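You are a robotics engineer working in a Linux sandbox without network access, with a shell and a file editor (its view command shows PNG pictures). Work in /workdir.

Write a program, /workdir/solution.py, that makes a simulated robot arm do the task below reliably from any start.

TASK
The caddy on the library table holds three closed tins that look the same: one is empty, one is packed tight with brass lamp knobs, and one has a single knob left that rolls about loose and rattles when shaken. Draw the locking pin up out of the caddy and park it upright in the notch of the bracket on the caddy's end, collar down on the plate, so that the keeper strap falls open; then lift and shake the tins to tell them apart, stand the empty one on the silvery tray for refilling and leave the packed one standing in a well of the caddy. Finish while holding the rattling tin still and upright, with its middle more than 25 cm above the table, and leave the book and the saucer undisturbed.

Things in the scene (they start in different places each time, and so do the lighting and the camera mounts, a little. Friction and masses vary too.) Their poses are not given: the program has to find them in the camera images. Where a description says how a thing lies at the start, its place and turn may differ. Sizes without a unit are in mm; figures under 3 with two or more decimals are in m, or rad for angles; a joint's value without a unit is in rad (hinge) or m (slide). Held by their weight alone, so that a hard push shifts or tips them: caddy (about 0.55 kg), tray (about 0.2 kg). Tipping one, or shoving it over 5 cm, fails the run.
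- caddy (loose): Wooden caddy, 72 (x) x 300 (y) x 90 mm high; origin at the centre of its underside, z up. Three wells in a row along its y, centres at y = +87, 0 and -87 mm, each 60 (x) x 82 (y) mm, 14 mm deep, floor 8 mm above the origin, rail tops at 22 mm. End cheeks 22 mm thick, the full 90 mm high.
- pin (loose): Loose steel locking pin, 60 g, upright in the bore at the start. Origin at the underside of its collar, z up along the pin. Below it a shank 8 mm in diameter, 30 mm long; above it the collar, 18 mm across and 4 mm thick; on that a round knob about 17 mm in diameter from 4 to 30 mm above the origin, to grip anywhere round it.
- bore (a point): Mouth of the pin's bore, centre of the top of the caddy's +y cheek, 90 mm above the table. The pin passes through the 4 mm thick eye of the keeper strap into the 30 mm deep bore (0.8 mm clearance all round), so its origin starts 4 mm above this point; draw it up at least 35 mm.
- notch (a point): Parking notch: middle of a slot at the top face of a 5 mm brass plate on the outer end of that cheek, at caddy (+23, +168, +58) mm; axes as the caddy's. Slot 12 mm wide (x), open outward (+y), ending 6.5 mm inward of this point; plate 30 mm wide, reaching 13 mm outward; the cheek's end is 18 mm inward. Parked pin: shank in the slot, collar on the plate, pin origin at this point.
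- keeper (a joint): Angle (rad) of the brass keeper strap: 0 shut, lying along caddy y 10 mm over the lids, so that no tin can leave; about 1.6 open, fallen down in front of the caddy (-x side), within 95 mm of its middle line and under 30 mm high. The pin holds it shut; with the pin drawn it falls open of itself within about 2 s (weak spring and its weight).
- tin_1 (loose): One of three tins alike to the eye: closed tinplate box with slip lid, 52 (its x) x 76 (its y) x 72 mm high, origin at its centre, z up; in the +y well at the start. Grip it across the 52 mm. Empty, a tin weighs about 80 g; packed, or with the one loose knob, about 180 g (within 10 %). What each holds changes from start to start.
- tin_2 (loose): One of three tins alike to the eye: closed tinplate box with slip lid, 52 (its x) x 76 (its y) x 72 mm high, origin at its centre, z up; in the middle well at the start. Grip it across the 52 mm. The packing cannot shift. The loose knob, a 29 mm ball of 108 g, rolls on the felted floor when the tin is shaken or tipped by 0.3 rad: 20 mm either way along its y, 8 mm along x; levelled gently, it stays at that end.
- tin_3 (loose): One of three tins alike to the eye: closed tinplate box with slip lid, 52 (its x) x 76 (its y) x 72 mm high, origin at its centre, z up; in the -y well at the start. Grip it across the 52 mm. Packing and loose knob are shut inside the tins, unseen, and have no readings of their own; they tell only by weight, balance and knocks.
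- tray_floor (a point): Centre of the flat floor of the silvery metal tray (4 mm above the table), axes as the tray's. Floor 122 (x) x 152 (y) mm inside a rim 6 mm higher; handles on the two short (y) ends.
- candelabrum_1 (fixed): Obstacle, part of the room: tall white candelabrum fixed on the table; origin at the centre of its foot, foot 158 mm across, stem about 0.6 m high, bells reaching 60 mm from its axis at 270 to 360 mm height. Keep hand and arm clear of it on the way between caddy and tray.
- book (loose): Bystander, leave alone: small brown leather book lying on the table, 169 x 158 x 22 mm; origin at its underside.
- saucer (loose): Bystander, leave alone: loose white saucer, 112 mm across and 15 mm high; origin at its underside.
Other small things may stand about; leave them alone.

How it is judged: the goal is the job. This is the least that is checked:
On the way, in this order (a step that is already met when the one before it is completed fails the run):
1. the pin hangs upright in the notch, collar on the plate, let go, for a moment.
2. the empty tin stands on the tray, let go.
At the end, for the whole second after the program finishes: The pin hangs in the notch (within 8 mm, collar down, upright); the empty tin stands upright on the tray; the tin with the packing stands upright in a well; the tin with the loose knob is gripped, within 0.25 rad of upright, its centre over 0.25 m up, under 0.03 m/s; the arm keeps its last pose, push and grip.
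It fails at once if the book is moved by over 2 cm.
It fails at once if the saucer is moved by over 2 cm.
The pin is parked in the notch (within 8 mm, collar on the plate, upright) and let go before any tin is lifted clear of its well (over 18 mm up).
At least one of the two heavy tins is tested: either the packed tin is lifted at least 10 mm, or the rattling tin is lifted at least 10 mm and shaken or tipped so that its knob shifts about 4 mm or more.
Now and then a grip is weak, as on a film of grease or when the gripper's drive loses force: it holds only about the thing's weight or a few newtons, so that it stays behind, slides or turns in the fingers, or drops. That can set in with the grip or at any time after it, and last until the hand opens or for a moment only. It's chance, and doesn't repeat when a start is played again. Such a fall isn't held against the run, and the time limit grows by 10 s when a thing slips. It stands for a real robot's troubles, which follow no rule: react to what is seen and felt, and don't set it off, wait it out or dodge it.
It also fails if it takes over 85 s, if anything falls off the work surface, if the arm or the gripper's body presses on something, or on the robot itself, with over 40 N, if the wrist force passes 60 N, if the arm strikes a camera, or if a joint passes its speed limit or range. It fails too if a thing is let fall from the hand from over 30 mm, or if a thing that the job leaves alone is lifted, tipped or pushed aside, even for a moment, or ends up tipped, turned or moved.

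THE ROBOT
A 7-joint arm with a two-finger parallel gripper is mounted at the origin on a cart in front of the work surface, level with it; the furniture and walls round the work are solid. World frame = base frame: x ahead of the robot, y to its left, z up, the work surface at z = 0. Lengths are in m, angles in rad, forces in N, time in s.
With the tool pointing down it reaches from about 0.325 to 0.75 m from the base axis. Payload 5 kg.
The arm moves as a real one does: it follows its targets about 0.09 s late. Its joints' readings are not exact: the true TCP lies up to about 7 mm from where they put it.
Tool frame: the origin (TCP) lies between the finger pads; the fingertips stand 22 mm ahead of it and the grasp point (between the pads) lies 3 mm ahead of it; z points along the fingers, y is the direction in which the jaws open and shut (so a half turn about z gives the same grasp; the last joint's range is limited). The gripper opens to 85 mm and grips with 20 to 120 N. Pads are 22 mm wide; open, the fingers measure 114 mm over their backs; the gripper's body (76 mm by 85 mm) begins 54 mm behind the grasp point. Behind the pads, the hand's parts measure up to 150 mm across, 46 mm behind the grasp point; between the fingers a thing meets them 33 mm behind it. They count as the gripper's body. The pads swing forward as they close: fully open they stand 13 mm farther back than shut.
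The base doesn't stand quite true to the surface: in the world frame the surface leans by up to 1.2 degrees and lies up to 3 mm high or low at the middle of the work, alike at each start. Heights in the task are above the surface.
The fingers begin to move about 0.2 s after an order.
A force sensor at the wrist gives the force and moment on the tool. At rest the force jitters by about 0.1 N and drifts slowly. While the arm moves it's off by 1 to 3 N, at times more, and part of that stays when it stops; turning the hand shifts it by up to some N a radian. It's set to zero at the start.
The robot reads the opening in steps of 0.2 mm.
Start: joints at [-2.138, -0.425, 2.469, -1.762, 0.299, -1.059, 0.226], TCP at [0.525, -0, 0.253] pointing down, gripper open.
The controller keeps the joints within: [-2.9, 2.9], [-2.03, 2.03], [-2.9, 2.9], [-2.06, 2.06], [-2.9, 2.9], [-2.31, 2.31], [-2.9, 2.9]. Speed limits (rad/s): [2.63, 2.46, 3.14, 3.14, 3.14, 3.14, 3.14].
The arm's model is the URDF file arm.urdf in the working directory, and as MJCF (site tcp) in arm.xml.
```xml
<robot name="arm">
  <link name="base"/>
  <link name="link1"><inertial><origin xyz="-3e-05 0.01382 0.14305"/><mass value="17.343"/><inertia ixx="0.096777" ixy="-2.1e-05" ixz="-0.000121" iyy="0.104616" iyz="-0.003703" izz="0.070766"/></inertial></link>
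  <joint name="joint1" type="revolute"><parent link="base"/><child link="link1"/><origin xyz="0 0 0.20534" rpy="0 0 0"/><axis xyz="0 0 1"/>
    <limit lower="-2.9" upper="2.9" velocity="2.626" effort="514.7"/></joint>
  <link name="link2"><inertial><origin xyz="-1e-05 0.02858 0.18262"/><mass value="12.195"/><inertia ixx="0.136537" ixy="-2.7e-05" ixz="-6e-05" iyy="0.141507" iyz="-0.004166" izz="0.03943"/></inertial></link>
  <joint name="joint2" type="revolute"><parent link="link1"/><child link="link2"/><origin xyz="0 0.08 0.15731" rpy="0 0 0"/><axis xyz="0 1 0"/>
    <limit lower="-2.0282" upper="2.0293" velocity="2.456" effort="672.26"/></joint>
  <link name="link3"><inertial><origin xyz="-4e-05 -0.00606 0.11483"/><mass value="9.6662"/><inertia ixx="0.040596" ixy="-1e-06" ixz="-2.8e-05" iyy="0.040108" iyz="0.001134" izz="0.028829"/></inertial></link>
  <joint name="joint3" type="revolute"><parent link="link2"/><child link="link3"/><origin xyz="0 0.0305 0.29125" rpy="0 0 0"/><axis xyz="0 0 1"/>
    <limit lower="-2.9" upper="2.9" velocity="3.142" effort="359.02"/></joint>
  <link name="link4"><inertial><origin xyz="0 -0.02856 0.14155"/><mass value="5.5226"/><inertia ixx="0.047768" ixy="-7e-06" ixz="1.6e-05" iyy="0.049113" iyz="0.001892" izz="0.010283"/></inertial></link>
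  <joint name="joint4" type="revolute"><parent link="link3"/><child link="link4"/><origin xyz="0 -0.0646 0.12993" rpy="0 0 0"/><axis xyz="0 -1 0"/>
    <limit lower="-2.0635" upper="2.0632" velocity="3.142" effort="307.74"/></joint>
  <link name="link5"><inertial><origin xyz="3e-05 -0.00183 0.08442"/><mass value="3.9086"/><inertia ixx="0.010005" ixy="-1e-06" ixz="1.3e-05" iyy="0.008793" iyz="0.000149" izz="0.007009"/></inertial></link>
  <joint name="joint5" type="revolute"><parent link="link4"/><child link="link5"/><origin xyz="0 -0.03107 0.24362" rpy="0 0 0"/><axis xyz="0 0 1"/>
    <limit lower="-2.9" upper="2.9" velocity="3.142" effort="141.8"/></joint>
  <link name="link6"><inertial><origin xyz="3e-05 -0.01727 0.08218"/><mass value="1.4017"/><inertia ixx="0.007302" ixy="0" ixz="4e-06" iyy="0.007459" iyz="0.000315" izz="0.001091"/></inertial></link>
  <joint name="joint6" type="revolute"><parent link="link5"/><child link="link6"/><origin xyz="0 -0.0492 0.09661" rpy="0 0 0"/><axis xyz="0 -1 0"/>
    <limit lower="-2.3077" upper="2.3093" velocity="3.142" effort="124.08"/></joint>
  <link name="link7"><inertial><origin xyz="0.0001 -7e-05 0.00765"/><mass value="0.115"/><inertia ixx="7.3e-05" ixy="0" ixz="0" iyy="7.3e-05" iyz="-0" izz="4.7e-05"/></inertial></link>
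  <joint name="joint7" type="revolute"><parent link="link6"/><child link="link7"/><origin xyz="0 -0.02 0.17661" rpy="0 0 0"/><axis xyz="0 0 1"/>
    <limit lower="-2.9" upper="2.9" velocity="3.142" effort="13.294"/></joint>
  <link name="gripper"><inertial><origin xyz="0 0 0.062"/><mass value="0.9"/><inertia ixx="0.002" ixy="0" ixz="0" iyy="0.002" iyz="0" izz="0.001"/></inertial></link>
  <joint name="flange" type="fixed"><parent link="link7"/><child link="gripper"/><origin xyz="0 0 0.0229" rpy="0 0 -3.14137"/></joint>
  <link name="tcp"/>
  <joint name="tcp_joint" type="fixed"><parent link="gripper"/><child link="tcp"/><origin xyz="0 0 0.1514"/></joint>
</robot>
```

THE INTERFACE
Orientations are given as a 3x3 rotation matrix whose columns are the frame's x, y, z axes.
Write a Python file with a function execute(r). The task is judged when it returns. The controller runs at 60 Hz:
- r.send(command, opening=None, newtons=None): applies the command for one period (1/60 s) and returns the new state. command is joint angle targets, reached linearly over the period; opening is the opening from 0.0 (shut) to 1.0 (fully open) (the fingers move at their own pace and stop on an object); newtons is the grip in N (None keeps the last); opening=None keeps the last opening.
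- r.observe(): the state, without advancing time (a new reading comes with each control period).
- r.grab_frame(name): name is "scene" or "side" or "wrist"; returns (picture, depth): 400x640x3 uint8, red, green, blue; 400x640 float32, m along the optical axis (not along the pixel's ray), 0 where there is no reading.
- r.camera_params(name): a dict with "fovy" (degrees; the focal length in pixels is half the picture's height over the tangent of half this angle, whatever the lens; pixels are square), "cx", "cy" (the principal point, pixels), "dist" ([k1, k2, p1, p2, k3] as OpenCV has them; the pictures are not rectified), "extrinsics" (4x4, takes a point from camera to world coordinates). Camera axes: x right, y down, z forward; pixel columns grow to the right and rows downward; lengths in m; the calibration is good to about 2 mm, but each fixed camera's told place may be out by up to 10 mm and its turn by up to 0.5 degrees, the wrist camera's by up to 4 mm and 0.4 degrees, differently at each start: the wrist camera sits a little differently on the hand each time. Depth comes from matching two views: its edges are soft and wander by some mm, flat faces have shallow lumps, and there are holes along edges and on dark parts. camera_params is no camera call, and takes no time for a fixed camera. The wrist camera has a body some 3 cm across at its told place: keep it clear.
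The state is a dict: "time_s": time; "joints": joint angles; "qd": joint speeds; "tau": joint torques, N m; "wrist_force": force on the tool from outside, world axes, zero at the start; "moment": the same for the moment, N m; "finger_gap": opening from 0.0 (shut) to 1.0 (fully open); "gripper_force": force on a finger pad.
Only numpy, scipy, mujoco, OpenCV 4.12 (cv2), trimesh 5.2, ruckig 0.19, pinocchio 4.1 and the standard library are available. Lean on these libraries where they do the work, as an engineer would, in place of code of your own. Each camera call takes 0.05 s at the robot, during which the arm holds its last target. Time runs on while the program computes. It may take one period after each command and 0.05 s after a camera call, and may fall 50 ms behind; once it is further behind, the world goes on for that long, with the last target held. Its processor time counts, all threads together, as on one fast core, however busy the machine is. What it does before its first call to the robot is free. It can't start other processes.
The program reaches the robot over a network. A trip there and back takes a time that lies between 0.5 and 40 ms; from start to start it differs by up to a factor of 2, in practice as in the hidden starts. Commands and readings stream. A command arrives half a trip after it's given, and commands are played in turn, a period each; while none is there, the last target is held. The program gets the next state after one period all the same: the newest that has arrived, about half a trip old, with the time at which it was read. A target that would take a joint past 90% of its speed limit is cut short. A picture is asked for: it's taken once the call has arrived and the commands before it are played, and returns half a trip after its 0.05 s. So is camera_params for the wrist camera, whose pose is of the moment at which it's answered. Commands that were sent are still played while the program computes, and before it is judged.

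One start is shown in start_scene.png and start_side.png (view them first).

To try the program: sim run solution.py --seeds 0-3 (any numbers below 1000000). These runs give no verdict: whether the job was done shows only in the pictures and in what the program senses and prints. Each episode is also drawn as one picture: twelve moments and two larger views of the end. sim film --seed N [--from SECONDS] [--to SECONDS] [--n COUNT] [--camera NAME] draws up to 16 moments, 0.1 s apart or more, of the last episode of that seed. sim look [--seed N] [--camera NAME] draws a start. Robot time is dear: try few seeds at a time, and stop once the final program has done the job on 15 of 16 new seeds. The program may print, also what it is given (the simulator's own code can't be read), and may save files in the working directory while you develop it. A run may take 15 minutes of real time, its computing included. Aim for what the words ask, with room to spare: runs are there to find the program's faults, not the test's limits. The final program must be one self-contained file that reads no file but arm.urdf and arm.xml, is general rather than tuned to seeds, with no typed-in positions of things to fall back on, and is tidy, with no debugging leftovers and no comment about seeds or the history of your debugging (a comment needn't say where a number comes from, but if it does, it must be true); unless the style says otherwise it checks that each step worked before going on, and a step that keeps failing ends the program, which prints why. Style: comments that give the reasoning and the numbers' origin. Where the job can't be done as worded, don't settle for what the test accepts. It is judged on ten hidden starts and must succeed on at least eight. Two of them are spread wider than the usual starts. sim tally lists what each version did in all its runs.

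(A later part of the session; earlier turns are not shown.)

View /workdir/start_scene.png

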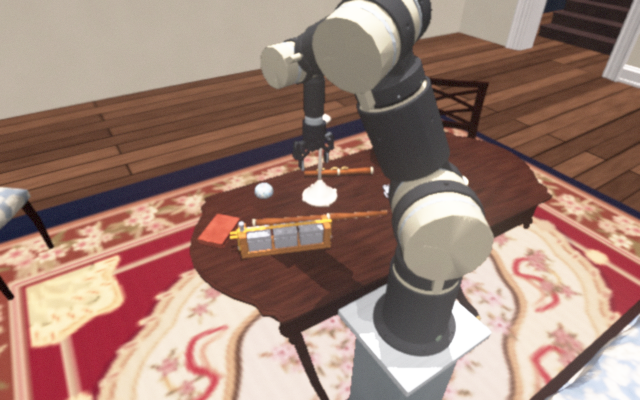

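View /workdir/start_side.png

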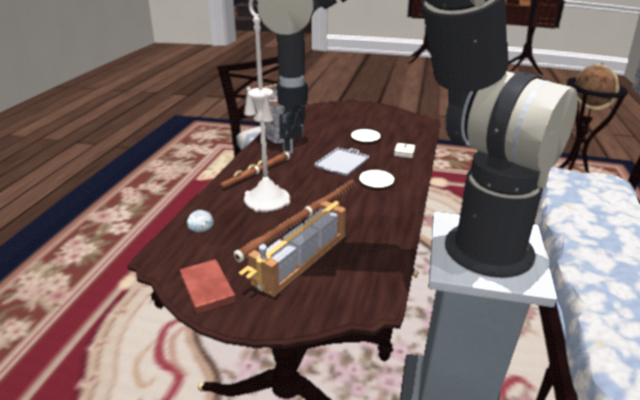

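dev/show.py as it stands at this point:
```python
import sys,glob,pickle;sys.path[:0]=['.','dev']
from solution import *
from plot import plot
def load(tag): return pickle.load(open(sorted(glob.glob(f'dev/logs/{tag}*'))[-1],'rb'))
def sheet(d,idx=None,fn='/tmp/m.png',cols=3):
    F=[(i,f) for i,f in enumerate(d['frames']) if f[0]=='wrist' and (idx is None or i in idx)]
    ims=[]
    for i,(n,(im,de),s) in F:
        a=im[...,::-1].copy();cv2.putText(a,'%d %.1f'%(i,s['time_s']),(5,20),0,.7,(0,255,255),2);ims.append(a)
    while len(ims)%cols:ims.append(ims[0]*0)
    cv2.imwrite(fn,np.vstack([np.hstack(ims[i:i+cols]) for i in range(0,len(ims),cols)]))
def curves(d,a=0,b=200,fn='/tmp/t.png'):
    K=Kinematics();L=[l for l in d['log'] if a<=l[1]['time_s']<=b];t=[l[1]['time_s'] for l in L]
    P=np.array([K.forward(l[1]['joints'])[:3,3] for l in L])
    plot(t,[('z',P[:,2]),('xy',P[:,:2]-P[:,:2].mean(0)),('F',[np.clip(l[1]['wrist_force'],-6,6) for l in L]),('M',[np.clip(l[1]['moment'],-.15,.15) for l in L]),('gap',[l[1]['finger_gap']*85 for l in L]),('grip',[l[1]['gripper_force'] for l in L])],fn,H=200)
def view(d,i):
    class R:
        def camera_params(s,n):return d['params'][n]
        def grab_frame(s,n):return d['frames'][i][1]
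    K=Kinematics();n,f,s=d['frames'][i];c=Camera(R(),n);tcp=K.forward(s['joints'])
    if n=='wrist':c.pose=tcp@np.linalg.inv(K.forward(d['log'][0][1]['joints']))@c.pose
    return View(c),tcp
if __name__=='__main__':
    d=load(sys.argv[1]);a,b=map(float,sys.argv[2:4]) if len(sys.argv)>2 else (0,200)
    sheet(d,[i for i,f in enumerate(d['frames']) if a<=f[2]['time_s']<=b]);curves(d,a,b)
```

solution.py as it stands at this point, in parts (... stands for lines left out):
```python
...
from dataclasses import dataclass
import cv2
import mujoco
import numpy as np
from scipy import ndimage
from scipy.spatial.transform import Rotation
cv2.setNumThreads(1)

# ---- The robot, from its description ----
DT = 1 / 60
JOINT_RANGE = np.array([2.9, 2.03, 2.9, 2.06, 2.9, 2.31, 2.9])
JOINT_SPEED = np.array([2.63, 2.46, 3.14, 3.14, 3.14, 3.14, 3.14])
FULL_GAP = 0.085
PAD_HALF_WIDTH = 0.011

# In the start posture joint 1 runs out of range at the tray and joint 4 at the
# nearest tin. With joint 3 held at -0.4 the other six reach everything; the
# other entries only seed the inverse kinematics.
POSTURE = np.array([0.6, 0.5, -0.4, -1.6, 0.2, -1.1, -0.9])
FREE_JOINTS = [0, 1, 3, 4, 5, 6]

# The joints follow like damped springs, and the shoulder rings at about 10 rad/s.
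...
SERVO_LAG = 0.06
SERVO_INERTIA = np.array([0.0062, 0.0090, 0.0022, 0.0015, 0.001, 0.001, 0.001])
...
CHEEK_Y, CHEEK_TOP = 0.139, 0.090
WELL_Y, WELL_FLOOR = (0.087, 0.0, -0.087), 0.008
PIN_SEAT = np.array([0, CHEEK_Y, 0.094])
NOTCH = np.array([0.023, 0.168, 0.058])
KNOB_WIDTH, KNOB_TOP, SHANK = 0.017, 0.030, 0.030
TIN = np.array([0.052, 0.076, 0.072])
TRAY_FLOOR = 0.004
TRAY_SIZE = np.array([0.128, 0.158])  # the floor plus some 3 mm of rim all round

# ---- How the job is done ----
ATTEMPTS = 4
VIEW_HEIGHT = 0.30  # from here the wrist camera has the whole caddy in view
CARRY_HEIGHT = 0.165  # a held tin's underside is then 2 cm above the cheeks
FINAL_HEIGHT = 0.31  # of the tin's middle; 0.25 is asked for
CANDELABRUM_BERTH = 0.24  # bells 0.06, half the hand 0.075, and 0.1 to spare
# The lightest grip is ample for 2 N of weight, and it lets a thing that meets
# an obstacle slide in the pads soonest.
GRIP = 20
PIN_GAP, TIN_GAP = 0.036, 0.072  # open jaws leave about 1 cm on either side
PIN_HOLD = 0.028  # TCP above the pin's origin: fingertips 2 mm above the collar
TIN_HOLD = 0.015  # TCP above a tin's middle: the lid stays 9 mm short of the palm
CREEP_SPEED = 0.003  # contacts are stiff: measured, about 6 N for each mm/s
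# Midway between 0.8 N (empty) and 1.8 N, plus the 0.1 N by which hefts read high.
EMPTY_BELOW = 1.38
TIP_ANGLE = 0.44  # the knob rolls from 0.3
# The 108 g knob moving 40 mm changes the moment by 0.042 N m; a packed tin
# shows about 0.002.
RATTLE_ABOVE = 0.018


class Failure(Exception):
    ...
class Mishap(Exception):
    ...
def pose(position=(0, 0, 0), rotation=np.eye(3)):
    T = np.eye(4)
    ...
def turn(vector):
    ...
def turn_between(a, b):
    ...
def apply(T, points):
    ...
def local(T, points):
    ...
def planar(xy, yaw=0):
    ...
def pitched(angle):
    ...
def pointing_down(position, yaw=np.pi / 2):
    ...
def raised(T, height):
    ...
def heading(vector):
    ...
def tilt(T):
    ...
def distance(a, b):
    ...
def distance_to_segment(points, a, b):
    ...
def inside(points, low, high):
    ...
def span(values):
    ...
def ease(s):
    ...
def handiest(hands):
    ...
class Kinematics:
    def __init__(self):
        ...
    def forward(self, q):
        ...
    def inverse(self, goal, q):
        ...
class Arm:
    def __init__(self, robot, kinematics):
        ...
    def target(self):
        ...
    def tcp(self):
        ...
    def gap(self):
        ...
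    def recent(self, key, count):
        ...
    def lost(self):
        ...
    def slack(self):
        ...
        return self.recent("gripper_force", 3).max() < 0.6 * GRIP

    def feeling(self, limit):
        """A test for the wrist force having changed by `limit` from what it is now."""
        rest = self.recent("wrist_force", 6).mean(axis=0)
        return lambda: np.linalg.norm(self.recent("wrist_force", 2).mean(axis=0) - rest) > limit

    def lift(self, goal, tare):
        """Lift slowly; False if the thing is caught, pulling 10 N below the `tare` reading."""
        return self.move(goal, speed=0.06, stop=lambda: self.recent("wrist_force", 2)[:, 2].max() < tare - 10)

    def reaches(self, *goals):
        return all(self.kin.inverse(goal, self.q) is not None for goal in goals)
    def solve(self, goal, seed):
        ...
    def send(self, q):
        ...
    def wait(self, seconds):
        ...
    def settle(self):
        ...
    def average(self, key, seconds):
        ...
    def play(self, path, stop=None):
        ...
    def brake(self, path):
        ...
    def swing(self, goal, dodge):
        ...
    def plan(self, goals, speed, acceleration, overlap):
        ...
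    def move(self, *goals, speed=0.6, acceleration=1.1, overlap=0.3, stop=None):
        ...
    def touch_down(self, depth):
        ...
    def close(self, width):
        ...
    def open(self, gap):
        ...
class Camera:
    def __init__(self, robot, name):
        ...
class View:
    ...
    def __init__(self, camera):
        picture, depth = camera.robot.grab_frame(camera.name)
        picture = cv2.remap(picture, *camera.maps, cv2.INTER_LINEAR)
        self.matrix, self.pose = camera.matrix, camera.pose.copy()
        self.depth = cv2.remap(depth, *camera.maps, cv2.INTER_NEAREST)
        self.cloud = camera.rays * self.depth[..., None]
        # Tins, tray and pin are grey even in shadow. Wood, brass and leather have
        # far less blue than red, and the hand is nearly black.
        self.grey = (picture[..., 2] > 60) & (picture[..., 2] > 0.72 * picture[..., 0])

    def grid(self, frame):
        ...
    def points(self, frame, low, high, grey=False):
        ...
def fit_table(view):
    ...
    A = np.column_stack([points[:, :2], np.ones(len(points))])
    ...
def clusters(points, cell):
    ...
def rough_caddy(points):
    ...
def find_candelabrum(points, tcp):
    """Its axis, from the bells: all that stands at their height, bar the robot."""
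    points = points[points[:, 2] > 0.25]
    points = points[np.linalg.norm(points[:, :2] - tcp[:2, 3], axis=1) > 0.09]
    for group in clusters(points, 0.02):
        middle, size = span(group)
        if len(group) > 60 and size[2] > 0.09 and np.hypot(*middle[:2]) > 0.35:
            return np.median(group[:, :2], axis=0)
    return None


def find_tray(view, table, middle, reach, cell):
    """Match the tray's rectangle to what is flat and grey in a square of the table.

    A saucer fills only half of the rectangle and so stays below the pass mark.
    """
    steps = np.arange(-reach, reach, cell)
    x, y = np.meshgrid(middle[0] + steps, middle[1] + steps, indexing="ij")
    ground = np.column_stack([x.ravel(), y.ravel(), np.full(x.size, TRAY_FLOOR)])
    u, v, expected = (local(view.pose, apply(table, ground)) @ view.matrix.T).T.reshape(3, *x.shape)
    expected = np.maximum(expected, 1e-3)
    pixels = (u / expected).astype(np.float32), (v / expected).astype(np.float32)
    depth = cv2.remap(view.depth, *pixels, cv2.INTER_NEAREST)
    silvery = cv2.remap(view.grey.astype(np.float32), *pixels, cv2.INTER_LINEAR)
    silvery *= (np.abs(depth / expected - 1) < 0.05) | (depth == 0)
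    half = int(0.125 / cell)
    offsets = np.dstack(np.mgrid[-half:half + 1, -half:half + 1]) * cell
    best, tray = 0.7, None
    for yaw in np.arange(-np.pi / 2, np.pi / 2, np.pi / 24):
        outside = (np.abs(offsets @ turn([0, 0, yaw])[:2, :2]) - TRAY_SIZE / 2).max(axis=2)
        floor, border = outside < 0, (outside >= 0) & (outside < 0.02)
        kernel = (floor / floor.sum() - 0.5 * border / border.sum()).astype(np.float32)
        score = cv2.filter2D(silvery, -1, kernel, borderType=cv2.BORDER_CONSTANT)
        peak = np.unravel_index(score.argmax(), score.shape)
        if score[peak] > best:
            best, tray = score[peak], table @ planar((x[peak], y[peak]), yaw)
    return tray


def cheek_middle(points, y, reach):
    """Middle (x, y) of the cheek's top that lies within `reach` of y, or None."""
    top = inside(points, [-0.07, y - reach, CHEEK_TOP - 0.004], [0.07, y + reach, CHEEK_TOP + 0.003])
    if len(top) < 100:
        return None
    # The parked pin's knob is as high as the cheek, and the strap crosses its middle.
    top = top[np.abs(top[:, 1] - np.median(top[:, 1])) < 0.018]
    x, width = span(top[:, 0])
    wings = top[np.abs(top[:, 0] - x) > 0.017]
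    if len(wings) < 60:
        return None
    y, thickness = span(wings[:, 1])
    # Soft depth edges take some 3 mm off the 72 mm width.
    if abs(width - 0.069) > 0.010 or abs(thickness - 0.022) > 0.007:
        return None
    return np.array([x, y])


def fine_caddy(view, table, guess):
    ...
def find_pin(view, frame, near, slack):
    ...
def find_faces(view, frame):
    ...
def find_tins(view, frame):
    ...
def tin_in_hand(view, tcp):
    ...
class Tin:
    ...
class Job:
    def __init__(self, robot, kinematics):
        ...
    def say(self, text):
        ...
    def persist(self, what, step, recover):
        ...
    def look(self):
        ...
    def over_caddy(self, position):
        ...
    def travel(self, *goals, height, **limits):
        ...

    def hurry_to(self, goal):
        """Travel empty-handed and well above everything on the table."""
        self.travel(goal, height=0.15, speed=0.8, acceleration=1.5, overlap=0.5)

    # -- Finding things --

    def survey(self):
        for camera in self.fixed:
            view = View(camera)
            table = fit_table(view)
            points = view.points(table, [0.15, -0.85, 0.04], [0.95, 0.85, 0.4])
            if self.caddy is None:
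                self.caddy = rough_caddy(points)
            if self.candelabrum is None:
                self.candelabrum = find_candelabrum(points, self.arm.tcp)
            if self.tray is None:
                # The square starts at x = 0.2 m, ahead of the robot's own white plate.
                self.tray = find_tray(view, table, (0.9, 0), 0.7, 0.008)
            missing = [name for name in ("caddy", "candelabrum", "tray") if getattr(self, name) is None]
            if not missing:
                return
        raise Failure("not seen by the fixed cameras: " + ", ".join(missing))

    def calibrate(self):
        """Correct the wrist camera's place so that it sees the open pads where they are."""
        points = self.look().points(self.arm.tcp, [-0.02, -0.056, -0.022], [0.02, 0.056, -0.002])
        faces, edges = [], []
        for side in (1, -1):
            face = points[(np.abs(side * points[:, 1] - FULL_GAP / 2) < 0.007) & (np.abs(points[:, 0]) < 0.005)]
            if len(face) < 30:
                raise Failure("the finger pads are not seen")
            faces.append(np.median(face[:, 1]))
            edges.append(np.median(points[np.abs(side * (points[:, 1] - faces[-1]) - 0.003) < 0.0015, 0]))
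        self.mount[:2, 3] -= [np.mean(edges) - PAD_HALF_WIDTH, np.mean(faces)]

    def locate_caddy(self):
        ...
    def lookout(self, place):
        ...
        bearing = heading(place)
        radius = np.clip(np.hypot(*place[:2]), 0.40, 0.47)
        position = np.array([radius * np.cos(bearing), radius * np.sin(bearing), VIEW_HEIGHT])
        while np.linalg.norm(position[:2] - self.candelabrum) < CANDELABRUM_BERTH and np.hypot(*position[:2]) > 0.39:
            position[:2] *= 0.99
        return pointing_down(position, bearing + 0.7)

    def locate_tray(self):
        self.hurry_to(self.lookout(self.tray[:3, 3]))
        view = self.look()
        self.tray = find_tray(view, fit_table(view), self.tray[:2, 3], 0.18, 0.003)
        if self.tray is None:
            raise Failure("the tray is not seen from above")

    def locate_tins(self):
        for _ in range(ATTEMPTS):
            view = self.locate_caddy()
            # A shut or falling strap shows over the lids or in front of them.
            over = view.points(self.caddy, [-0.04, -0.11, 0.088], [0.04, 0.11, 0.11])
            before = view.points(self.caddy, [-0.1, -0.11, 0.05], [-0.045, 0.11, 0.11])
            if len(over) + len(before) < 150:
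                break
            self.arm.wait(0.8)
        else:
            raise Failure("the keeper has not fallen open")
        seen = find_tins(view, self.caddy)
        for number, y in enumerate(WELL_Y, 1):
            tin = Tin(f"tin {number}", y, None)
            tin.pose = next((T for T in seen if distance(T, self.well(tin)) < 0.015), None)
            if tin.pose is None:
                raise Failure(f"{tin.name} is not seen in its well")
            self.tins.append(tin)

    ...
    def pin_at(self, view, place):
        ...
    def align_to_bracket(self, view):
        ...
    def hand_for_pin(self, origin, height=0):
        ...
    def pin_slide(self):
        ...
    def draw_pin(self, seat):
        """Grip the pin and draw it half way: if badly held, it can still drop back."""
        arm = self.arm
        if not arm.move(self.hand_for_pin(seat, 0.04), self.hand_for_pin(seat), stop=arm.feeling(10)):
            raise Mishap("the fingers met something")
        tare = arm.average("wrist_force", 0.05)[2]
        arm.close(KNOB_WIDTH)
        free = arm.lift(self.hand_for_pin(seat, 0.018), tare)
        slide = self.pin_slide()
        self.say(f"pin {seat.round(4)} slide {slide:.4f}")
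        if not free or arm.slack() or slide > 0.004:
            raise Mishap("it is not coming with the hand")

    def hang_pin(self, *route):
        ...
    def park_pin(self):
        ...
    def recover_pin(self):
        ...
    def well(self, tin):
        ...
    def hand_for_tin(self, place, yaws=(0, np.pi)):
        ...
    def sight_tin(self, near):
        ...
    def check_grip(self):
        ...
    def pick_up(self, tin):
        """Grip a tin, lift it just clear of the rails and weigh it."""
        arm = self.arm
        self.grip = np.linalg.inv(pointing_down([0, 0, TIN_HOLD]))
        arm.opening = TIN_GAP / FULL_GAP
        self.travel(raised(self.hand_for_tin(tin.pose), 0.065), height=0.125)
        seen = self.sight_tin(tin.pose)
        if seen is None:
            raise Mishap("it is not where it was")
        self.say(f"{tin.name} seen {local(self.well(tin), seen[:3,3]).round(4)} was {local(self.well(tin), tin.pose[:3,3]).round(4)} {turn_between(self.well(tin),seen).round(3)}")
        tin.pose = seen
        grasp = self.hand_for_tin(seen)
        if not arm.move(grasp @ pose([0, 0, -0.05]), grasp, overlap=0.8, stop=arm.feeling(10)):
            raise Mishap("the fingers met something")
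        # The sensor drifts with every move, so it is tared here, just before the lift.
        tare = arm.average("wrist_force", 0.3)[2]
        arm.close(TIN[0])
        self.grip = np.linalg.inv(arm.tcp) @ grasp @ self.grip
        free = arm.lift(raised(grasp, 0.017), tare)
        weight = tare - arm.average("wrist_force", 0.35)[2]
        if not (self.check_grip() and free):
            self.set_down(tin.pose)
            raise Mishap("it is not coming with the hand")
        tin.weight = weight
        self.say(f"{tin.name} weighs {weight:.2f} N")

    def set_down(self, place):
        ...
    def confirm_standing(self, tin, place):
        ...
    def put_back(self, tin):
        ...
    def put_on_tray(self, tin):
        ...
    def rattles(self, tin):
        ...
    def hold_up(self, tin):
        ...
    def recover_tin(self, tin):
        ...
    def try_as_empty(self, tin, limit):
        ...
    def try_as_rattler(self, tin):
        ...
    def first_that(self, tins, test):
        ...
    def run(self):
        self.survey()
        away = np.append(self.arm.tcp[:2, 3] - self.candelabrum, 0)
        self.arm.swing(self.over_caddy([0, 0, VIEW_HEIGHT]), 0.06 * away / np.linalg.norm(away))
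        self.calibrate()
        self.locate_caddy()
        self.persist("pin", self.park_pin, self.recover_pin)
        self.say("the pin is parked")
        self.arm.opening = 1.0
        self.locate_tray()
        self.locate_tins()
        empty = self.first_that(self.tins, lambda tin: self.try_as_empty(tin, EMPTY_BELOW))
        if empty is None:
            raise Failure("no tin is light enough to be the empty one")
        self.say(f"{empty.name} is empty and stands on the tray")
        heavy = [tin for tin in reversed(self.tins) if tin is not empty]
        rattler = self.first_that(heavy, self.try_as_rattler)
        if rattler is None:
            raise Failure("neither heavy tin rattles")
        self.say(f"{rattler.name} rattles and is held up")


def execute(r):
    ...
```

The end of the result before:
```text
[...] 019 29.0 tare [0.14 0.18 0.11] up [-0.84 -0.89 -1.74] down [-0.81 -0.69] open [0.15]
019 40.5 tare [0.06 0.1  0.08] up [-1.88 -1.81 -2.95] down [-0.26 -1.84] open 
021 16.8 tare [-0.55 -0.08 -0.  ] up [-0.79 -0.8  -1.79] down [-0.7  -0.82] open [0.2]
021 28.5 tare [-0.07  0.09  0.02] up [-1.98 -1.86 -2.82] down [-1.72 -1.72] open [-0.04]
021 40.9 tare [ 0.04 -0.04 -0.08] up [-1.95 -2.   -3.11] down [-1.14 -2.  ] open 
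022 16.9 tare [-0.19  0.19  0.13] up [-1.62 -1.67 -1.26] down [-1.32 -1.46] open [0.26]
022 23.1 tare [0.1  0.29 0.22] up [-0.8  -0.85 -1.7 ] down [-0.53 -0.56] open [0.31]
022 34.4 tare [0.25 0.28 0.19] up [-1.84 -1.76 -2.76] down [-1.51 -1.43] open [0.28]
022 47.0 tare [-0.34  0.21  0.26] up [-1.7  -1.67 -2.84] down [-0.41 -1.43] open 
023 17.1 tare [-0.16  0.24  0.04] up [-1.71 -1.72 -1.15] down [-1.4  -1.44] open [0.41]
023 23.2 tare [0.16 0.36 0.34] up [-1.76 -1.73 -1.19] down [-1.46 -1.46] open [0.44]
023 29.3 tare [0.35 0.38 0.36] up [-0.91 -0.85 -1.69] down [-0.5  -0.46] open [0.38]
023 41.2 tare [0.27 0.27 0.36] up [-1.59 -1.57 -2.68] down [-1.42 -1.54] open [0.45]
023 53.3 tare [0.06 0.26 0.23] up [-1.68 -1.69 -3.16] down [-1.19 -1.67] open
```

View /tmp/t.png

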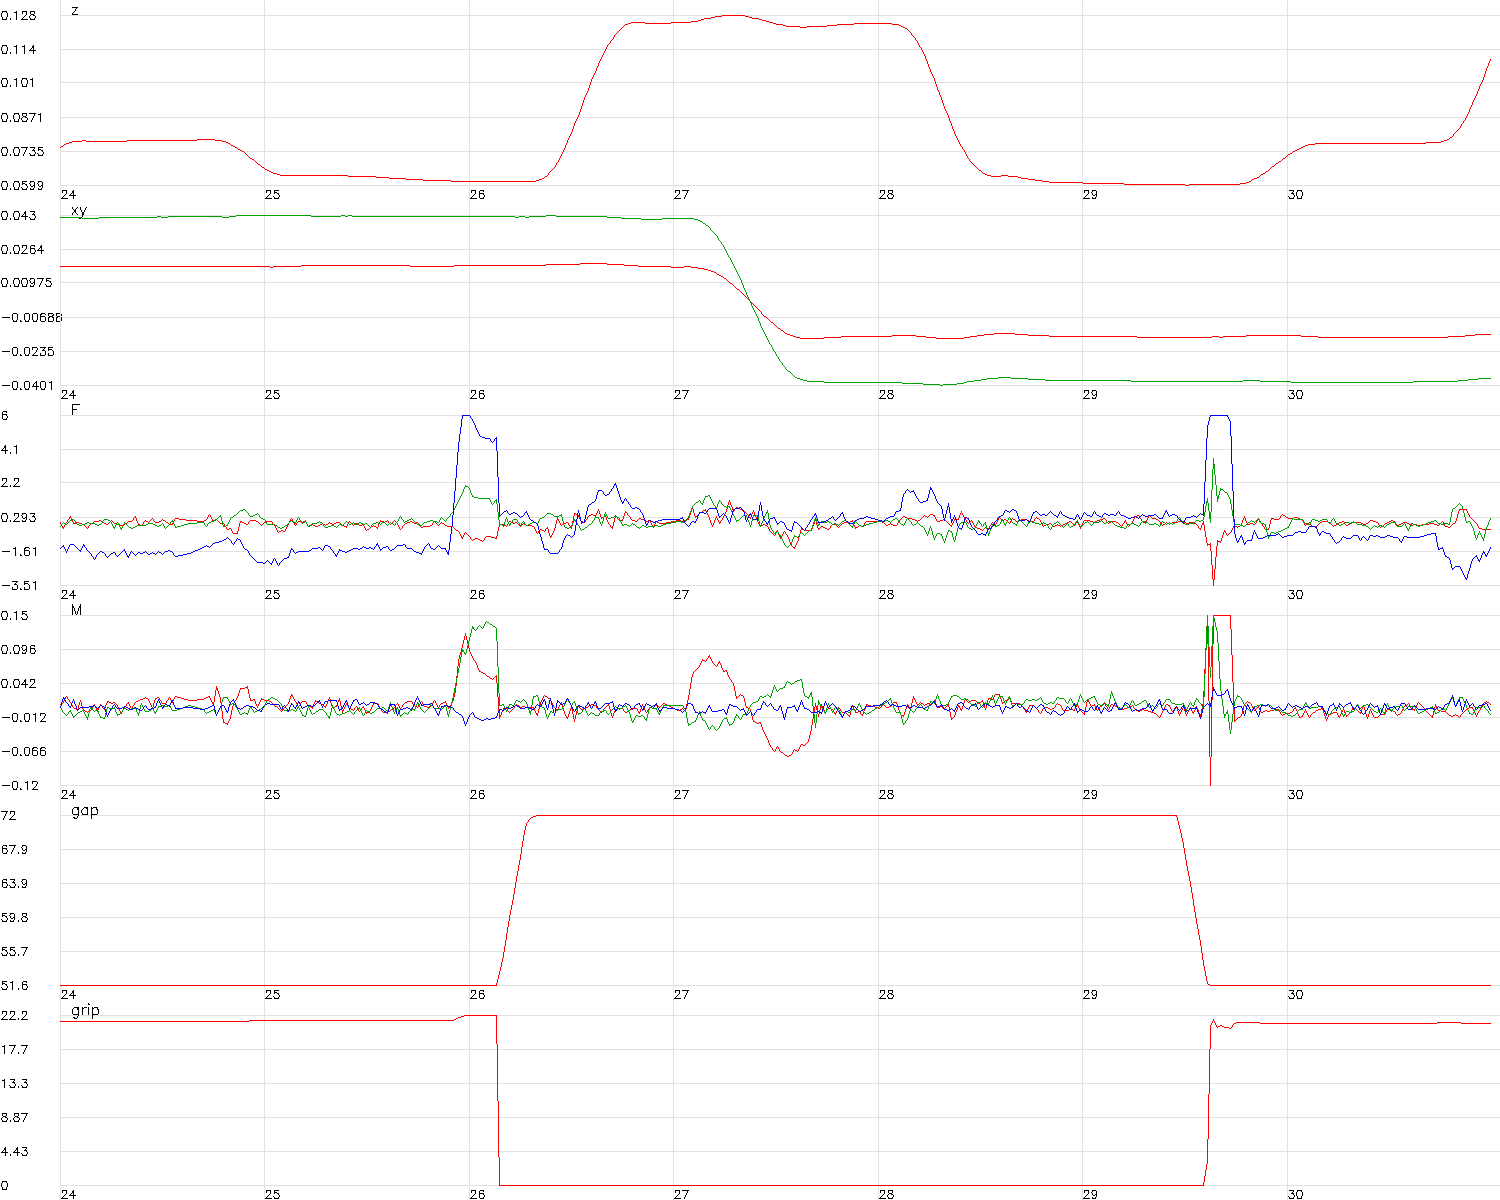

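```bash
cd /workdir; python - <<'E'
s=open('solution.py').read()
def rep(a,b):
    global s
    assert s.count(a)>=1,a
    s=s.replace(a,b)
a=s.index("def find_tray");b=s.index("def cheek_middle")
s=s[:a]+'''def find_trays(view, table, cell):
    """Where the tray's rectangle best covers something flat and bright: (score, pose), best first.

    A perfect match scores 1. A saucer fills only half of the rectangle, but from
    afar blur makes it nearly as good as the tray.
    """
    # The grid starts at x = 0.2 m, ahead of the robot's own white plate.
    x, y = np.mgrid[0.2:0.85:cell, -0.8:0.8:cell]
    ground = np.column_stack([x.ravel(), y.ravel(), np.full(x.size, TRAY_FLOOR)])
    u, v, expected = (local(view.pose, apply(table, ground)) @ view.matrix.T).T.reshape(3, *x.shape)
    expected = np.maximum(expected, 1e-3)
    pixels = (u / expected).astype(np.float32), (v / expected).astype(np.float32)
    depth, blue, grey = (cv2.remap(layer.astype(np.float32), *pixels, cv2.INTER_NEAREST)
                         for layer in (view.depth, view.blue, view.grey))
    level = np.abs(depth / expected - 1) < 0.05
    # Brightness is taken against the dark table's, since glare lifts both.
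    silvery = grey * (level | (depth == 0)) * np.clip((blue - np.median(blue[level]) - 25) / 40, 0, 1)
    half = int(0.125 / cell)
    offsets = np.dstack(np.mgrid[-half:half + 1, -half:half + 1]) * cell
    yaws, scores = np.arange(-np.pi / 2, np.pi / 2, np.pi / 24), []
    for yaw in yaws:
        outside = (np.abs(offsets @ turn([0, 0, yaw])[:2, :2]) - TRAY_SIZE / 2).max(axis=2)
        floor, border = outside < 0, (outside >= 0) & (outside < 0.02)
        kernel = (floor / floor.sum() - 0.5 * border / border.sum()).astype(np.float32)
        scores.append(cv2.filter2D(silvery, -1, kernel, borderType=cv2.BORDER_CONSTANT))
    best, turns = np.max(scores, axis=0), np.argmax(scores, axis=0)
    peaks = (best == ndimage.maximum_filter(best, half)) & (best > 0.5) & (np.hypot(x, y) < REACH)
    return sorted(((best[i], table @ planar((x[i], y[i]), yaws[turns[i]])) for i in zip(*np.nonzero(peaks))),
                  key=lambda match: -match[0])


'''+s[b:]
rep("PAD_HALF_WIDTH = 0.011\n","PAD_HALF_WIDTH = 0.011\nREACH = 0.75\n")
rep('''        # Tins, tray and pin are grey even in shadow. Wood, brass and leather have
        # far less blue than red, and the hand is nearly black.
        self.grey = (picture[..., 2] > 60) & (picture[..., 2] > 0.72 * picture[..., 0])''','''        # Tins, tray and pin are grey even in shadow. Wood and leather have far less
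        # blue than red, and the hand is nearly black.
        self.blue = picture[..., 2]
        self.grey = (self.blue > 60) & (self.blue > 0.72 * picture[..., 0])''')
rep("if len(group) > 60 and size[2] > 0.09 and","if len(group) > 30 and size[2] > 0.05 and")
a=s.index("    def survey");b=s.index("    def calibrate")
s=s[:a]+'''    def survey(self):
        """Find the caddy and the candelabrum roughly; return the places where the tray may be."""
        trays = []
        for camera in self.fixed:
            view = View(camera)
            table = fit_table(view)
            points = view.points(table, [0.15, -0.85, 0.04], [0.95, 0.85, 0.4])
            if self.caddy is None:
                self.caddy = rough_caddy(points)
            if self.candelabrum is None:
                self.candelabrum = find_candelabrum(points, self.arm.tcp)
            trays += [tray[:3, 3] for _, tray in find_trays(view, table, 0.008)]
        if self.caddy is None or self.candelabrum is None:
            raise Failure("the fixed cameras do not show both the caddy and the candelabrum")
        # The candelabrum's white foot looks much like a tray.
        return [place for place in trays if np.linalg.norm(place[:2] - self.candelabrum) > 0.13]

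'''+s[b:]
a=s.index("    def locate_tray");b=s.index("    def locate_tins")
s=s[:a]+'''    def locate_tray(self, places):
        for place in places[:3]:
            self.hurry_to(self.lookout(place))
            view = self.look()
            for score, tray in find_trays(view, fit_table(view), 0.005):
                if score > 0.8 and np.linalg.norm(tray[:2, 3] - self.candelabrum) > 0.13:
                    self.tray = tray
                    return
        raise Failure("the tray is not seen")

'''+s[b:]
rep("        self.survey()\n","        tray_places = self.survey()\n");rep("self.locate_tray()","self.locate_tray(tray_places)")
rep('''    def lift(self, goal, tare):''','''    def lift(self, *goals, tare):''')
rep("return self.move(goal, speed=0.06, stop=lambda","return self.move(*goals, speed=0.07, stop=lambda")
rep("0.018), tare)","0.018), tare=tare)")
rep('''        free = arm.lift(raised(grasp, 0.017), tare)''','''        # It keeps some 0.2 N from the way it last moved: end going down, as before the tare.
        free = arm.lift(raised(grasp, 0.021), raised(grasp, 0.016), tare=tare)''')
rep('''# Midway between 0.8 N (empty) and 1.8 N, plus the 0.1 N by which hefts read high.
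EMPTY_BELOW = 1.38''','''EMPTY_BELOW = 1.3  # midway between 0.8 N (empty) and 1.8 N''')
rep("ATTEMPTS = 4","ATTEMPTS = 6")
open('solution.py','w').write(s)
w=open('dev/wrap.py').read()
w=w.replace("    import os\n","    import os\n    frames=[(n,(f[0],f[1].astype(np.float32) if len(frames)<33 else (f[1].clip(0,3)*2e4).astype(np.uint16)),s) for n,f,s in frames][:48]\n")
open('dev/wrap.py','w').write(w)
w=open('dev/show.py').read()
w=w.replace("return d['frames'][i][1]","im,de=d['frames'][i][1];return im,(de if de.dtype==np.float32 else de.astype(np.float32)/2e4)")
open('dev/show.py','w').write(w)
E
cat > dev/t2.py <<'E'
import sys,time;sys.path[:0]=['.','dev']
from show import *
np.set_printoptions(precision=3,suppress=True,linewidth=170)
for n in range(11,24):
    d=load('%03d'%n);v,tcp=view(d,0);t=fit_table(v);P=v.points(t,[0.15, -0.85, 0.04], [0.95, 0.85, 0.4]);t0=time.time()
    print(n,find_candelabrum(P,tcp),rough_caddy(P)[:2,3],[(round(float(s),2),T[:2,3]) for s,T in find_trays(v,t,.008)],round(time.time()-t0,3))
    for i,f in enumerate(d['frames']):
        v,tcp=view(d,i)
        if f[0]=='wrist' and tcp[2,3]>.28 and tcp[1,3]<-.1:t0=time.time();print('     ',[(round(float(s),2),T[:2,3]) for s,T in find_trays(v,fit_table(v),.005)],round(time.time()-t0,3))
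E
OMP_NUM_THREADS=1 python dev/t2.py
```

```text
11 [ 0.661 -0.078] [0.461 0.211] [(0.79, array([ 0.512, -0.416])), (0.74, array([ 0.664, -0.096])), (0.61, array([ 0.32 , -0.288])), (0.52, array([ 0.264, -0.56 ])), (0.52, array([ 0.264, -0.552])), (0.52, array([ 0.272, -0.56 ])), (0.52, array([ 0.272, -0.552])), (0.52, array([ 0.28, -0.56])), (0.52, array([ 0.28 , -0.552])), (0.52, array([ 0.288, -0.56 ])), (0.52, array([ 0.288, -0.552])), (0.52, array([ 0.296, -0.56 ])), (0.52, array([ 0.296, -0.552])), (0.52, array([ 0.304, -0.56 ])), (0.52, array([ 0.304, -0.552]))] 0.03
      [(0.91, array([ 0.495, -0.435])), (0.52, array([ 0.29 , -0.285])), (0.52, array([ 0.29, -0.28])), (0.52, array([ 0.29 , -0.275])), (0.52, array([ 0.29, -0.27])), (0.52, array([ 0.295, -0.285])), (0.52, array([ 0.295, -0.28 ])), (0.52, array([ 0.295, -0.275])), (0.52, array([ 0.295, -0.27 ])), (0.52, array([ 0.3  , -0.285])), (0.52, array([ 0.3 , -0.28])), (0.52, array([ 0.3  , -0.275])), (0.52, array([ 0.3 , -0.27])), (0.52, array([ 0.305, -0.3  ])), (0.52, array([ 0.305, -0.295])), (0.52, array([ 0.305, -0.29 ])), (0.52, array([ 0.305, -0.285])), (0.52, array([ 0.305, -0.28 ])), (0.52, array([ 0.305, -0.275])), (0.52, array([ 0.305, -0.27 ])), (0.52, array([ 0.305, -0.265])), (0.52, array([ 0.305, -0.26 ])), (0.52, array([ 0.305, -0.255])), (0.52, array([ 0.31, -0.3 ])), (0.52, array([ 0.31 , -0.295])), (0.52, array([ 0.31, -0.29])), (0.52, array([ 0.31 , -0.285])), (0.52, array([ 0.31, -0.28])), (0.52, array([ 0.31 , -0.275])), (0.52, array([ 0.31, -0.27])), (0.52, array([ 0.31 , -0.265])), (0.52, array([ 0.31, -0.26])), (0.52, array([ 0.31 , -0.255])), (0.52, array([ 0.315, -0.3  ])), (0.52, array([ 0.315, -0.295])), (0.52, array([ 0.315, -0.29 ])), (0.52, array([ 0.315, -0.285])), (0.52, array([ 0.315, -0.28 ])), (0.52, array([ 0.315, -0.275])), (0.52, array([ 0.315, -0.27 ])), (0.52, array([ 0.315, -0.265])), (0.52, array([ 0.315, -0.26 ])), (0.52, array([ 0.315, -0.255])), (0.52, array([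 0.32 , -0.285])), (0.52, array([ 0.32, -0.28])), (0.52, array([ 0.32 , -0.275])), (0.52, array([ 0.32, -0.27])), (0.52, array([ 0.325, -0.285])), (0.52, array([ 0.325, -0.28 ])), (0.52, array([ 0.325, -0.275])), (0.52, array([ 0.325, -0.27 ])), (0.52, array([ 0.33 , -0.285])), (0.52, array([ 0.33, -0.28])), (0.52, array([ 0.33 , -0.275])), (0.52, array([ 0.33, -0.27]))] 0.079
12 [ 0.646 -0.082] [0.44  0.162] [(0.81, array([ 0.488, -0.36 ])), (0.74, array([ 0.656, -0.096])), (0.65, array([ 0.336, -0.32 ])), (0.65, array([ 0.336, -0.312])), (0.65, array([ 0.336, -0.304]))] 0.028
      [(0.91, array([ 0.485, -0.37 ])), (0.52, array([ 0.305, -0.3  ])), (0.52, array([ 0.305, -0.295])), (0.52, array([ 0.305, -0.29 ])), (0.52, array([ 0.31, -0.3 ])), (0.52, array([ 0.31 , -0.295])), (0.52, array([ 0.31, -0.29])), (0.52, array([ 0.315, -0.3  ])), (0.52, array([ 0.315, -0.295])), (0.52, array([ 0.315, -0.29 ])), (0.52, array([ 0.32 , -0.315])), (0.52, array([ 0.32, -0.31])), (0.52, array([ 0.32 , -0.305])), (0.52, array([ 0.32, -0.3 ])), (0.52, array([ 0.32 , -0.295])), (0.52, array([ 0.32, -0.29])), (0.52, array([ 0.32 , -0.285])), (0.52, array([ 0.32, -0.28])), (0.52, array([ 0.325, -0.315])), (0.52, array([ 0.325, -0.31 ])), (0.52, array([ 0.325, -0.305])), (0.52, array([ 0.325, -0.3  ])), (0.52, array([ 0.325, -0.295])), (0.52, array([ 0.325, -0.29 ])), (0.52, array([ 0.325, -0.285])), (0.52, array([ 0.325, -0.28 ])), (0.52, array([ 0.325, -0.275])), (0.52, array([ 0.33 , -0.315])), (0.52, array([ 0.33, -0.31])), (0.52, array([ 0.33 , -0.305])), (0.52, array([ 0.33, -0.3 ])), (0.52, array([ 0.33 , -0.295])), (0.52, array([ 0.33, -0.29])), (0.52, array([ 0.33 , -0.285])), (0.52, array([ 0.33, -0.28])), (0.52, array([ 0.33 , -0.275]))] 0.079
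13 [ 0.646 -0.081] [0.47  0.162] [(0.81, array([ 0.456, -0.36 ])), (0.76, array([ 0.648, -0.088])), (0.65, array([ 0.28 , -0.264])), (0.5, array([ 0.256, -0.56 ])), (0.5, array([ 0.264, -0.56 ])), (0.5, array([ 0.272, -0.56 ])), (0.5, array([ 0.28, -0.56]))] 0.031
      [(0.92, array([ 0.45, -0.38])), (0.5, array([ 0.275, -0.23 ])), (0.5, array([ 0.275, -0.225])), (0.5, array([ 0.28, -0.23])), (0.5, array([ 0.28 , -0.225]))] 0.079
14 [ 0.646 -0.092] [0.449 0.233] [(0.79, array([ 0.488, -0.4  ])), (0.78, array([ 0.488, -0.472])), (0.75, array([ 0.656, -0.104])), (0.65, array([ 0.336, -0.32 ])), (0.5, array([ 0.248, -0.576])), (0.5, array([ 0.248, -0.568])), (0.5, array([ 0.256, -0.576])), (0.5, array([ 0.256, -0.568])), (0.5, array([ 0.264, -0.576])), (0.5, array([ 0.264, -0.568])), (0.5, array([ 0.272, -0.576])), (0.5, array([ 0.272, -0.568])), (0.5, array([ 0.28 , -0.576])), (0.5, array([ 0.28 , -0.568])), (0.5, array([ 0.288, -0.568]))] 0.033
      [(0.89, array([ 0.48, -0.42])), (0.58, array([ 0.335, -0.305]))] 0.092
15 [ 0.649 -0.076] [0.437 0.179] [(0.8, array([ 0.48 , -0.408])), (0.71, array([ 0.656, -0.088])), (0.64, array([ 0.368, -0.296]))] 0.033
      [(0.51, array([ 0.46, -0.4 ])), (0.5, array([ 0.325, -0.265])), (0.5, array([ 0.325, -0.26 ])), (0.5, array([ 0.34, -0.25])), (0.5, array([ 0.34 , -0.245]))] 0.081
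16 [ 0.645 -0.099] [0.491 0.212] [(0.81, array([ 0.496, -0.432])), (0.74, array([ 0.648, -0.104])), (0.63, array([ 0.312, -0.264])), (0.63, array([ 0.32 , -0.264])), (0.63, array([ 0.328, -0.264])), (0.63, array([ 0.336, -0.264])), (0.63, array([ 0.344, -0.264]))] 0.032
17 [ 0.648 -0.082] [0.455 0.138] [(0.81, array([ 0.512, -0.352])), (0.75, array([ 0.656, -0.088])), (0.66, array([ 0.304, -0.272])), (0.66, array([ 0.312, -0.272])), (0.66, array([ 0.32 , -0.272])), (0.5, array([ 0.248, -0.56 ])), (0.5, array([ 0.248, -0.552])), (0.5, array([ 0.256, -0.56 ])), (0.5, array([ 0.256, -0.552])), (0.5, array([ 0.264, -0.56 ])), (0.5, array([ 0.264, -0.552])), (0.5, array([ 0.272, -0.56 ])), (0.5, array([ 0.272, -0.552])), (0.5, array([ 0.28, -0.56])), (0.5, array([ 0.28 , -0.552])), (0.5, array([ 0.288, -0.552]))] 0.03
      [(0.89, array([ 0.51 , -0.375])), (0.51, array([ 0.285, -0.265])), (0.51, array([ 0.285, -0.26 ])), (0.51, array([ 0.285, -0.255])), (0.51, array([ 0.29 , -0.265])), (0.51, array([ 0.29, -0.26])), (0.51, array([ 0.29 , -0.255])), (0.51, array([ 0.295, -0.265])), (0.51, array([ 0.295, -0.26 ])), (0.51, array([ 0.295, -0.255])), (0.51, array([ 0.3 , -0.28])), (0.51, array([ 0.3  , -0.275])), (0.51, array([ 0.3 , -0.27])), (0.51, array([ 0.3  , -0.265])), (0.51, array([ 0.3 , -0.26])), (0.51, array([ 0.3  , -0.255])), (0.51, array([ 0.3 , -0.25])), (0.51, array([ 0.3  , -0.245])), (0.51, array([ 0.3 , -0.24])), (0.51, array([ 0.305, -0.28 ])), (0.51, array([ 0.305, -0.275])), (0.51, array([ 0.305, -0.27 ])), (0.51, array([ 0.305, -0.265])), (0.51, array([ 0.305, -0.26 ])), (0.51, array([ 0.305, -0.255])), (0.51, array([ 0.305, -0.25 ])), (0.51, array([ 0.305, -0.245])), (0.51, array([ 0.305, -0.24 ])), (0.51, array([ 0.31, -0.28])), (0.51, array([ 0.31 , -0.275])), (0.51, array([ 0.31, -0.27])), (0.51, array([ 0.31 , -0.265])), (0.51, array([ 0.31, -0.26])), (0.51, array([ 0.31 , -0.255])), (0.51, array([ 0.31, -0.25])), (0.51, array([ 0.31 , -0.245])), (0.51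, array([ 0.31, -0.24])), (0.51, array([ 0.315, -0.265])), (0.51, array([ 0.315, -0.26 ])), (0.51, array([ 0.315, -0.255])), (0.51, array([ 0.32 , -0.265])), (0.51, array([ 0.32, -0.26])), (0.51, array([ 0.32 , -0.255])), (0.51, array([ 0.325, -0.265])), (0.51, array([ 0.325, -0.26 ])), (0.51, array([ 0.325, -0.255]))] 0.087
18 [ 0.65  -0.084] [0.442 0.11 ] [(0.8, array([ 0.432, -0.392])), (0.74, array([ 0.656, -0.096])), (0.68, array([ 0.256, -0.456]))] 0.032
      [(0.91, array([ 0.435, -0.395])), (0.5, array([ 0.225, -0.445])), (0.5, array([ 0.225, -0.44 ])), (0.5, array([ 0.225, -0.435])), (0.5, array([ 0.23 , -0.445])), (0.5, array([ 0.23, -0.44])), (0.5, array([ 0.23 , -0.435])), (0.5, array([ 0.235, -0.445])), (0.5, array([ 0.235, -0.44 ])), (0.5, array([ 0.235, -0.435])), (0.5, array([ 0.24, -0.46])), (0.5, array([ 0.24 , -0.455])), (0.5, array([ 0.24, -0.45])), (0.5, array([ 0.24 , -0.445])), (0.5, array([ 0.24, -0.44])), (0.5, array([ 0.24 , -0.435])), (0.5, array([ 0.24, -0.43])), (0.5, array([ 0.24 , -0.425])), (0.5, array([ 0.24, -0.42])), (0.5, array([ 0.245, -0.46 ])), (0.5, array([ 0.245, -0.455])), (0.5, array([ 0.245, -0.45 ])), (0.5, array([ 0.245, -0.445])), (0.5, array([ 0.245, -0.44 ])), (0.5, array([ 0.245, -0.435])), (0.5, array([ 0.245, -0.43 ])), (0.5, array([ 0.245, -0.425])), (0.5, array([ 0.245, -0.42 ])), (0.5, array([ 0.25, -0.46])), (0.5, array([ 0.25 , -0.455])), (0.5, array([ 0.25, -0.45])), (0.5, array([ 0.25 , -0.445])), (0.5, array([ 0.25, -0.44])), (0.5, array([ 0.25 , -0.435])), (0.5, array([ 0.25, -0.43])), (0.5, array([ 0.25 , -0.425])), (0.5, array([ 0.25, -0.42])), (0.5, array([ 0.255, -0.46 ])), (0.5, array([ 0.255, -0.455])), (0.5, array([ 0.255, -0.45 ])), (0.5, array([ 0.255, -0.445])), (0.5, array([ 0.255, -0.44 ])), (0.5, array([ 0.255, -0.435])), (0.5, array([ 0.255, -0.43 ])), (0.5, array([ 0.255, -0.425])), (0.5, array([ 0.255, -0.42 ])), (0.5, array([ 0.26, -0.46])), (0.5, array([ 0.26 , -0.455])), (0.5, array([ 0.26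, -0.45])), (0.5, array([ 0.26 , -0.445])), (0.5, array([ 0.26, -0.44])), (0.5, array([ 0.26 , -0.435])), (0.5, array([ 0.26, -0.43])), (0.5, array([ 0.26 , -0.425])), (0.5, array([ 0.26, -0.42]))] 0.083
19 [ 0.654 -0.09 ] [0.497 0.191] [(0.82, array([ 0.432, -0.408])), (0.75, array([ 0.656, -0.096])), (0.66, array([ 0.32 , -0.184])), (0.66, array([ 0.328, -0.184])), (0.66, array([ 0.336, -0.184])), (0.66, array([ 0.344, -0.184])), (0.66, array([ 0.352, -0.184]))] 0.031
      [(0.91, array([ 0.43, -0.41])), (0.51, array([ 0.3  , -0.165])), (0.51, array([ 0.3 , -0.16])), (0.51, array([ 0.3  , -0.155]))] 0.079
20 [ 0.653 -0.07 ] [0.447 0.215] [(0.81, array([ 0.536, -0.4  ])), (0.75, array([ 0.656, -0.08 ])), (0.64, array([ 0.352, -0.288])), (0.64, array([ 0.36 , -0.288])), (0.64, array([ 0.368, -0.288]))] 0.03
      [(0.51, array([ 0.33 , -0.275])), (0.51, array([ 0.33, -0.27])), (0.51, array([ 0.33 , -0.265])), (0.51, array([ 0.335, -0.275])), (0.51, array([ 0.335, -0.27 ])), (0.51, array([ 0.335, -0.265])), (0.51, array([ 0.34 , -0.275])), (0.51, array([ 0.34, -0.27])), (0.51, array([ 0.34 , -0.265])), (0.51, array([ 0.345, -0.29 ])), (0.51, array([ 0.345, -0.285])), (0.51, array([ 0.345, -0.28 ])), (0.51, array([ 0.345, -0.275])), (0.51, array([ 0.345, -0.27 ])), (0.51, array([ 0.345, -0.265])), (0.51, array([ 0.345, -0.26 ])), (0.51, array([ 0.345, -0.255])), (0.51, array([ 0.345, -0.25 ])), (0.51, array([ 0.35, -0.29])), (0.51, array([ 0.35 , -0.285])), (0.51, array([ 0.35, -0.28])), (0.51, array([ 0.35 , -0.275])), (0.51, array([ 0.35, -0.27])), (0.51, array([ 0.35 , -0.265])), (0.51, array([ 0.35, -0.26])), (0.51, array([ 0.35 , -0.255])), (0.51, array([ 0.35, -0.25])), (0.51, array([ 0.355, -0.29 ])), (0.51, array([ 0.355, -0.285])), (0.51, array([ 0.355, -0.28 ])), (0.51, array([ 0.355, -0.275])), (0.51, array([ 0.355, -0.27 ])), (0.51, array([ 0.355, -0.265])), (0.51, array([ 0.355, -0.26 ])), (0.51, array([ 0.355, -0.255])), (0.51, array([ 0.355, -0.25 ])),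 (0.51, array([ 0.36, -0.29])), (0.51, array([ 0.36 , -0.285])), (0.51, array([ 0.36, -0.28])), (0.51, array([ 0.36 , -0.275])), (0.51, array([ 0.36, -0.27])), (0.51, array([ 0.36 , -0.265])), (0.51, array([ 0.36, -0.26])), (0.51, array([ 0.36 , -0.255])), (0.51, array([ 0.36, -0.25])), (0.51, array([ 0.365, -0.275])), (0.51, array([ 0.365, -0.27 ])), (0.51, array([ 0.365, -0.265]))] 0.08
21 [ 0.655 -0.077] [0.494 0.213] [(0.8, array([ 0.544, -0.408])), (0.72, array([ 0.664, -0.088])), (0.66, array([ 0.352, -0.296]))] 0.031
      [(0.87, array([ 0.535, -0.42 ])), (0.58, array([ 0.35, -0.29])), (0.58, array([ 0.355, -0.29 ]))] 0.079
22 [ 0.663 -0.079] [0.492 0.237] [(0.78, array([ 0.464, -0.352])), (0.73, array([ 0.672, -0.088])), (0.6, array([ 0.304, -0.248])), (0.51, array([ 0.272, -0.56 ])), (0.51, array([ 0.272, -0.552])), (0.51, array([ 0.28, -0.56])), (0.51, array([ 0.28 , -0.552])), (0.51, array([ 0.288, -0.56 ])), (0.51, array([ 0.288, -0.552])), (0.51, array([ 0.296, -0.56 ])), (0.51, array([ 0.296, -0.552])), (0.51, array([ 0.304, -0.56 ]))] 0.031
      [(0.91, array([ 0.425, -0.385])), (0.51, array([ 0.285, -0.23 ])), (0.51, array([ 0.285, -0.225])), (0.51, array([ 0.285, -0.22 ])), (0.51, array([ 0.285, -0.215])), (0.51, array([ 0.29, -0.23])), (0.51, array([ 0.29 , -0.225])), (0.51, array([ 0.29, -0.22])), (0.51, array([ 0.29 , -0.215])), (0.51, array([ 0.295, -0.225])), (0.51, array([ 0.295, -0.22 ])), (0.51, array([ 0.295, -0.215])), (0.51, array([ 0.3  , -0.215]))] 0.075
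23 [ 0.653 -0.081] [0.455 0.265] [(0.8, array([ 0.528, -0.424])), (0.75, array([ 0.656, -0.088])), (0.63, array([ 0.384, -0.352]))] 0.03
      [(0.91, array([ 0.5 , -0.45])), (0.51, array([ 0.35, -0.33])), (0.51, array([ 0.365, -0.315]))] 0.078
```

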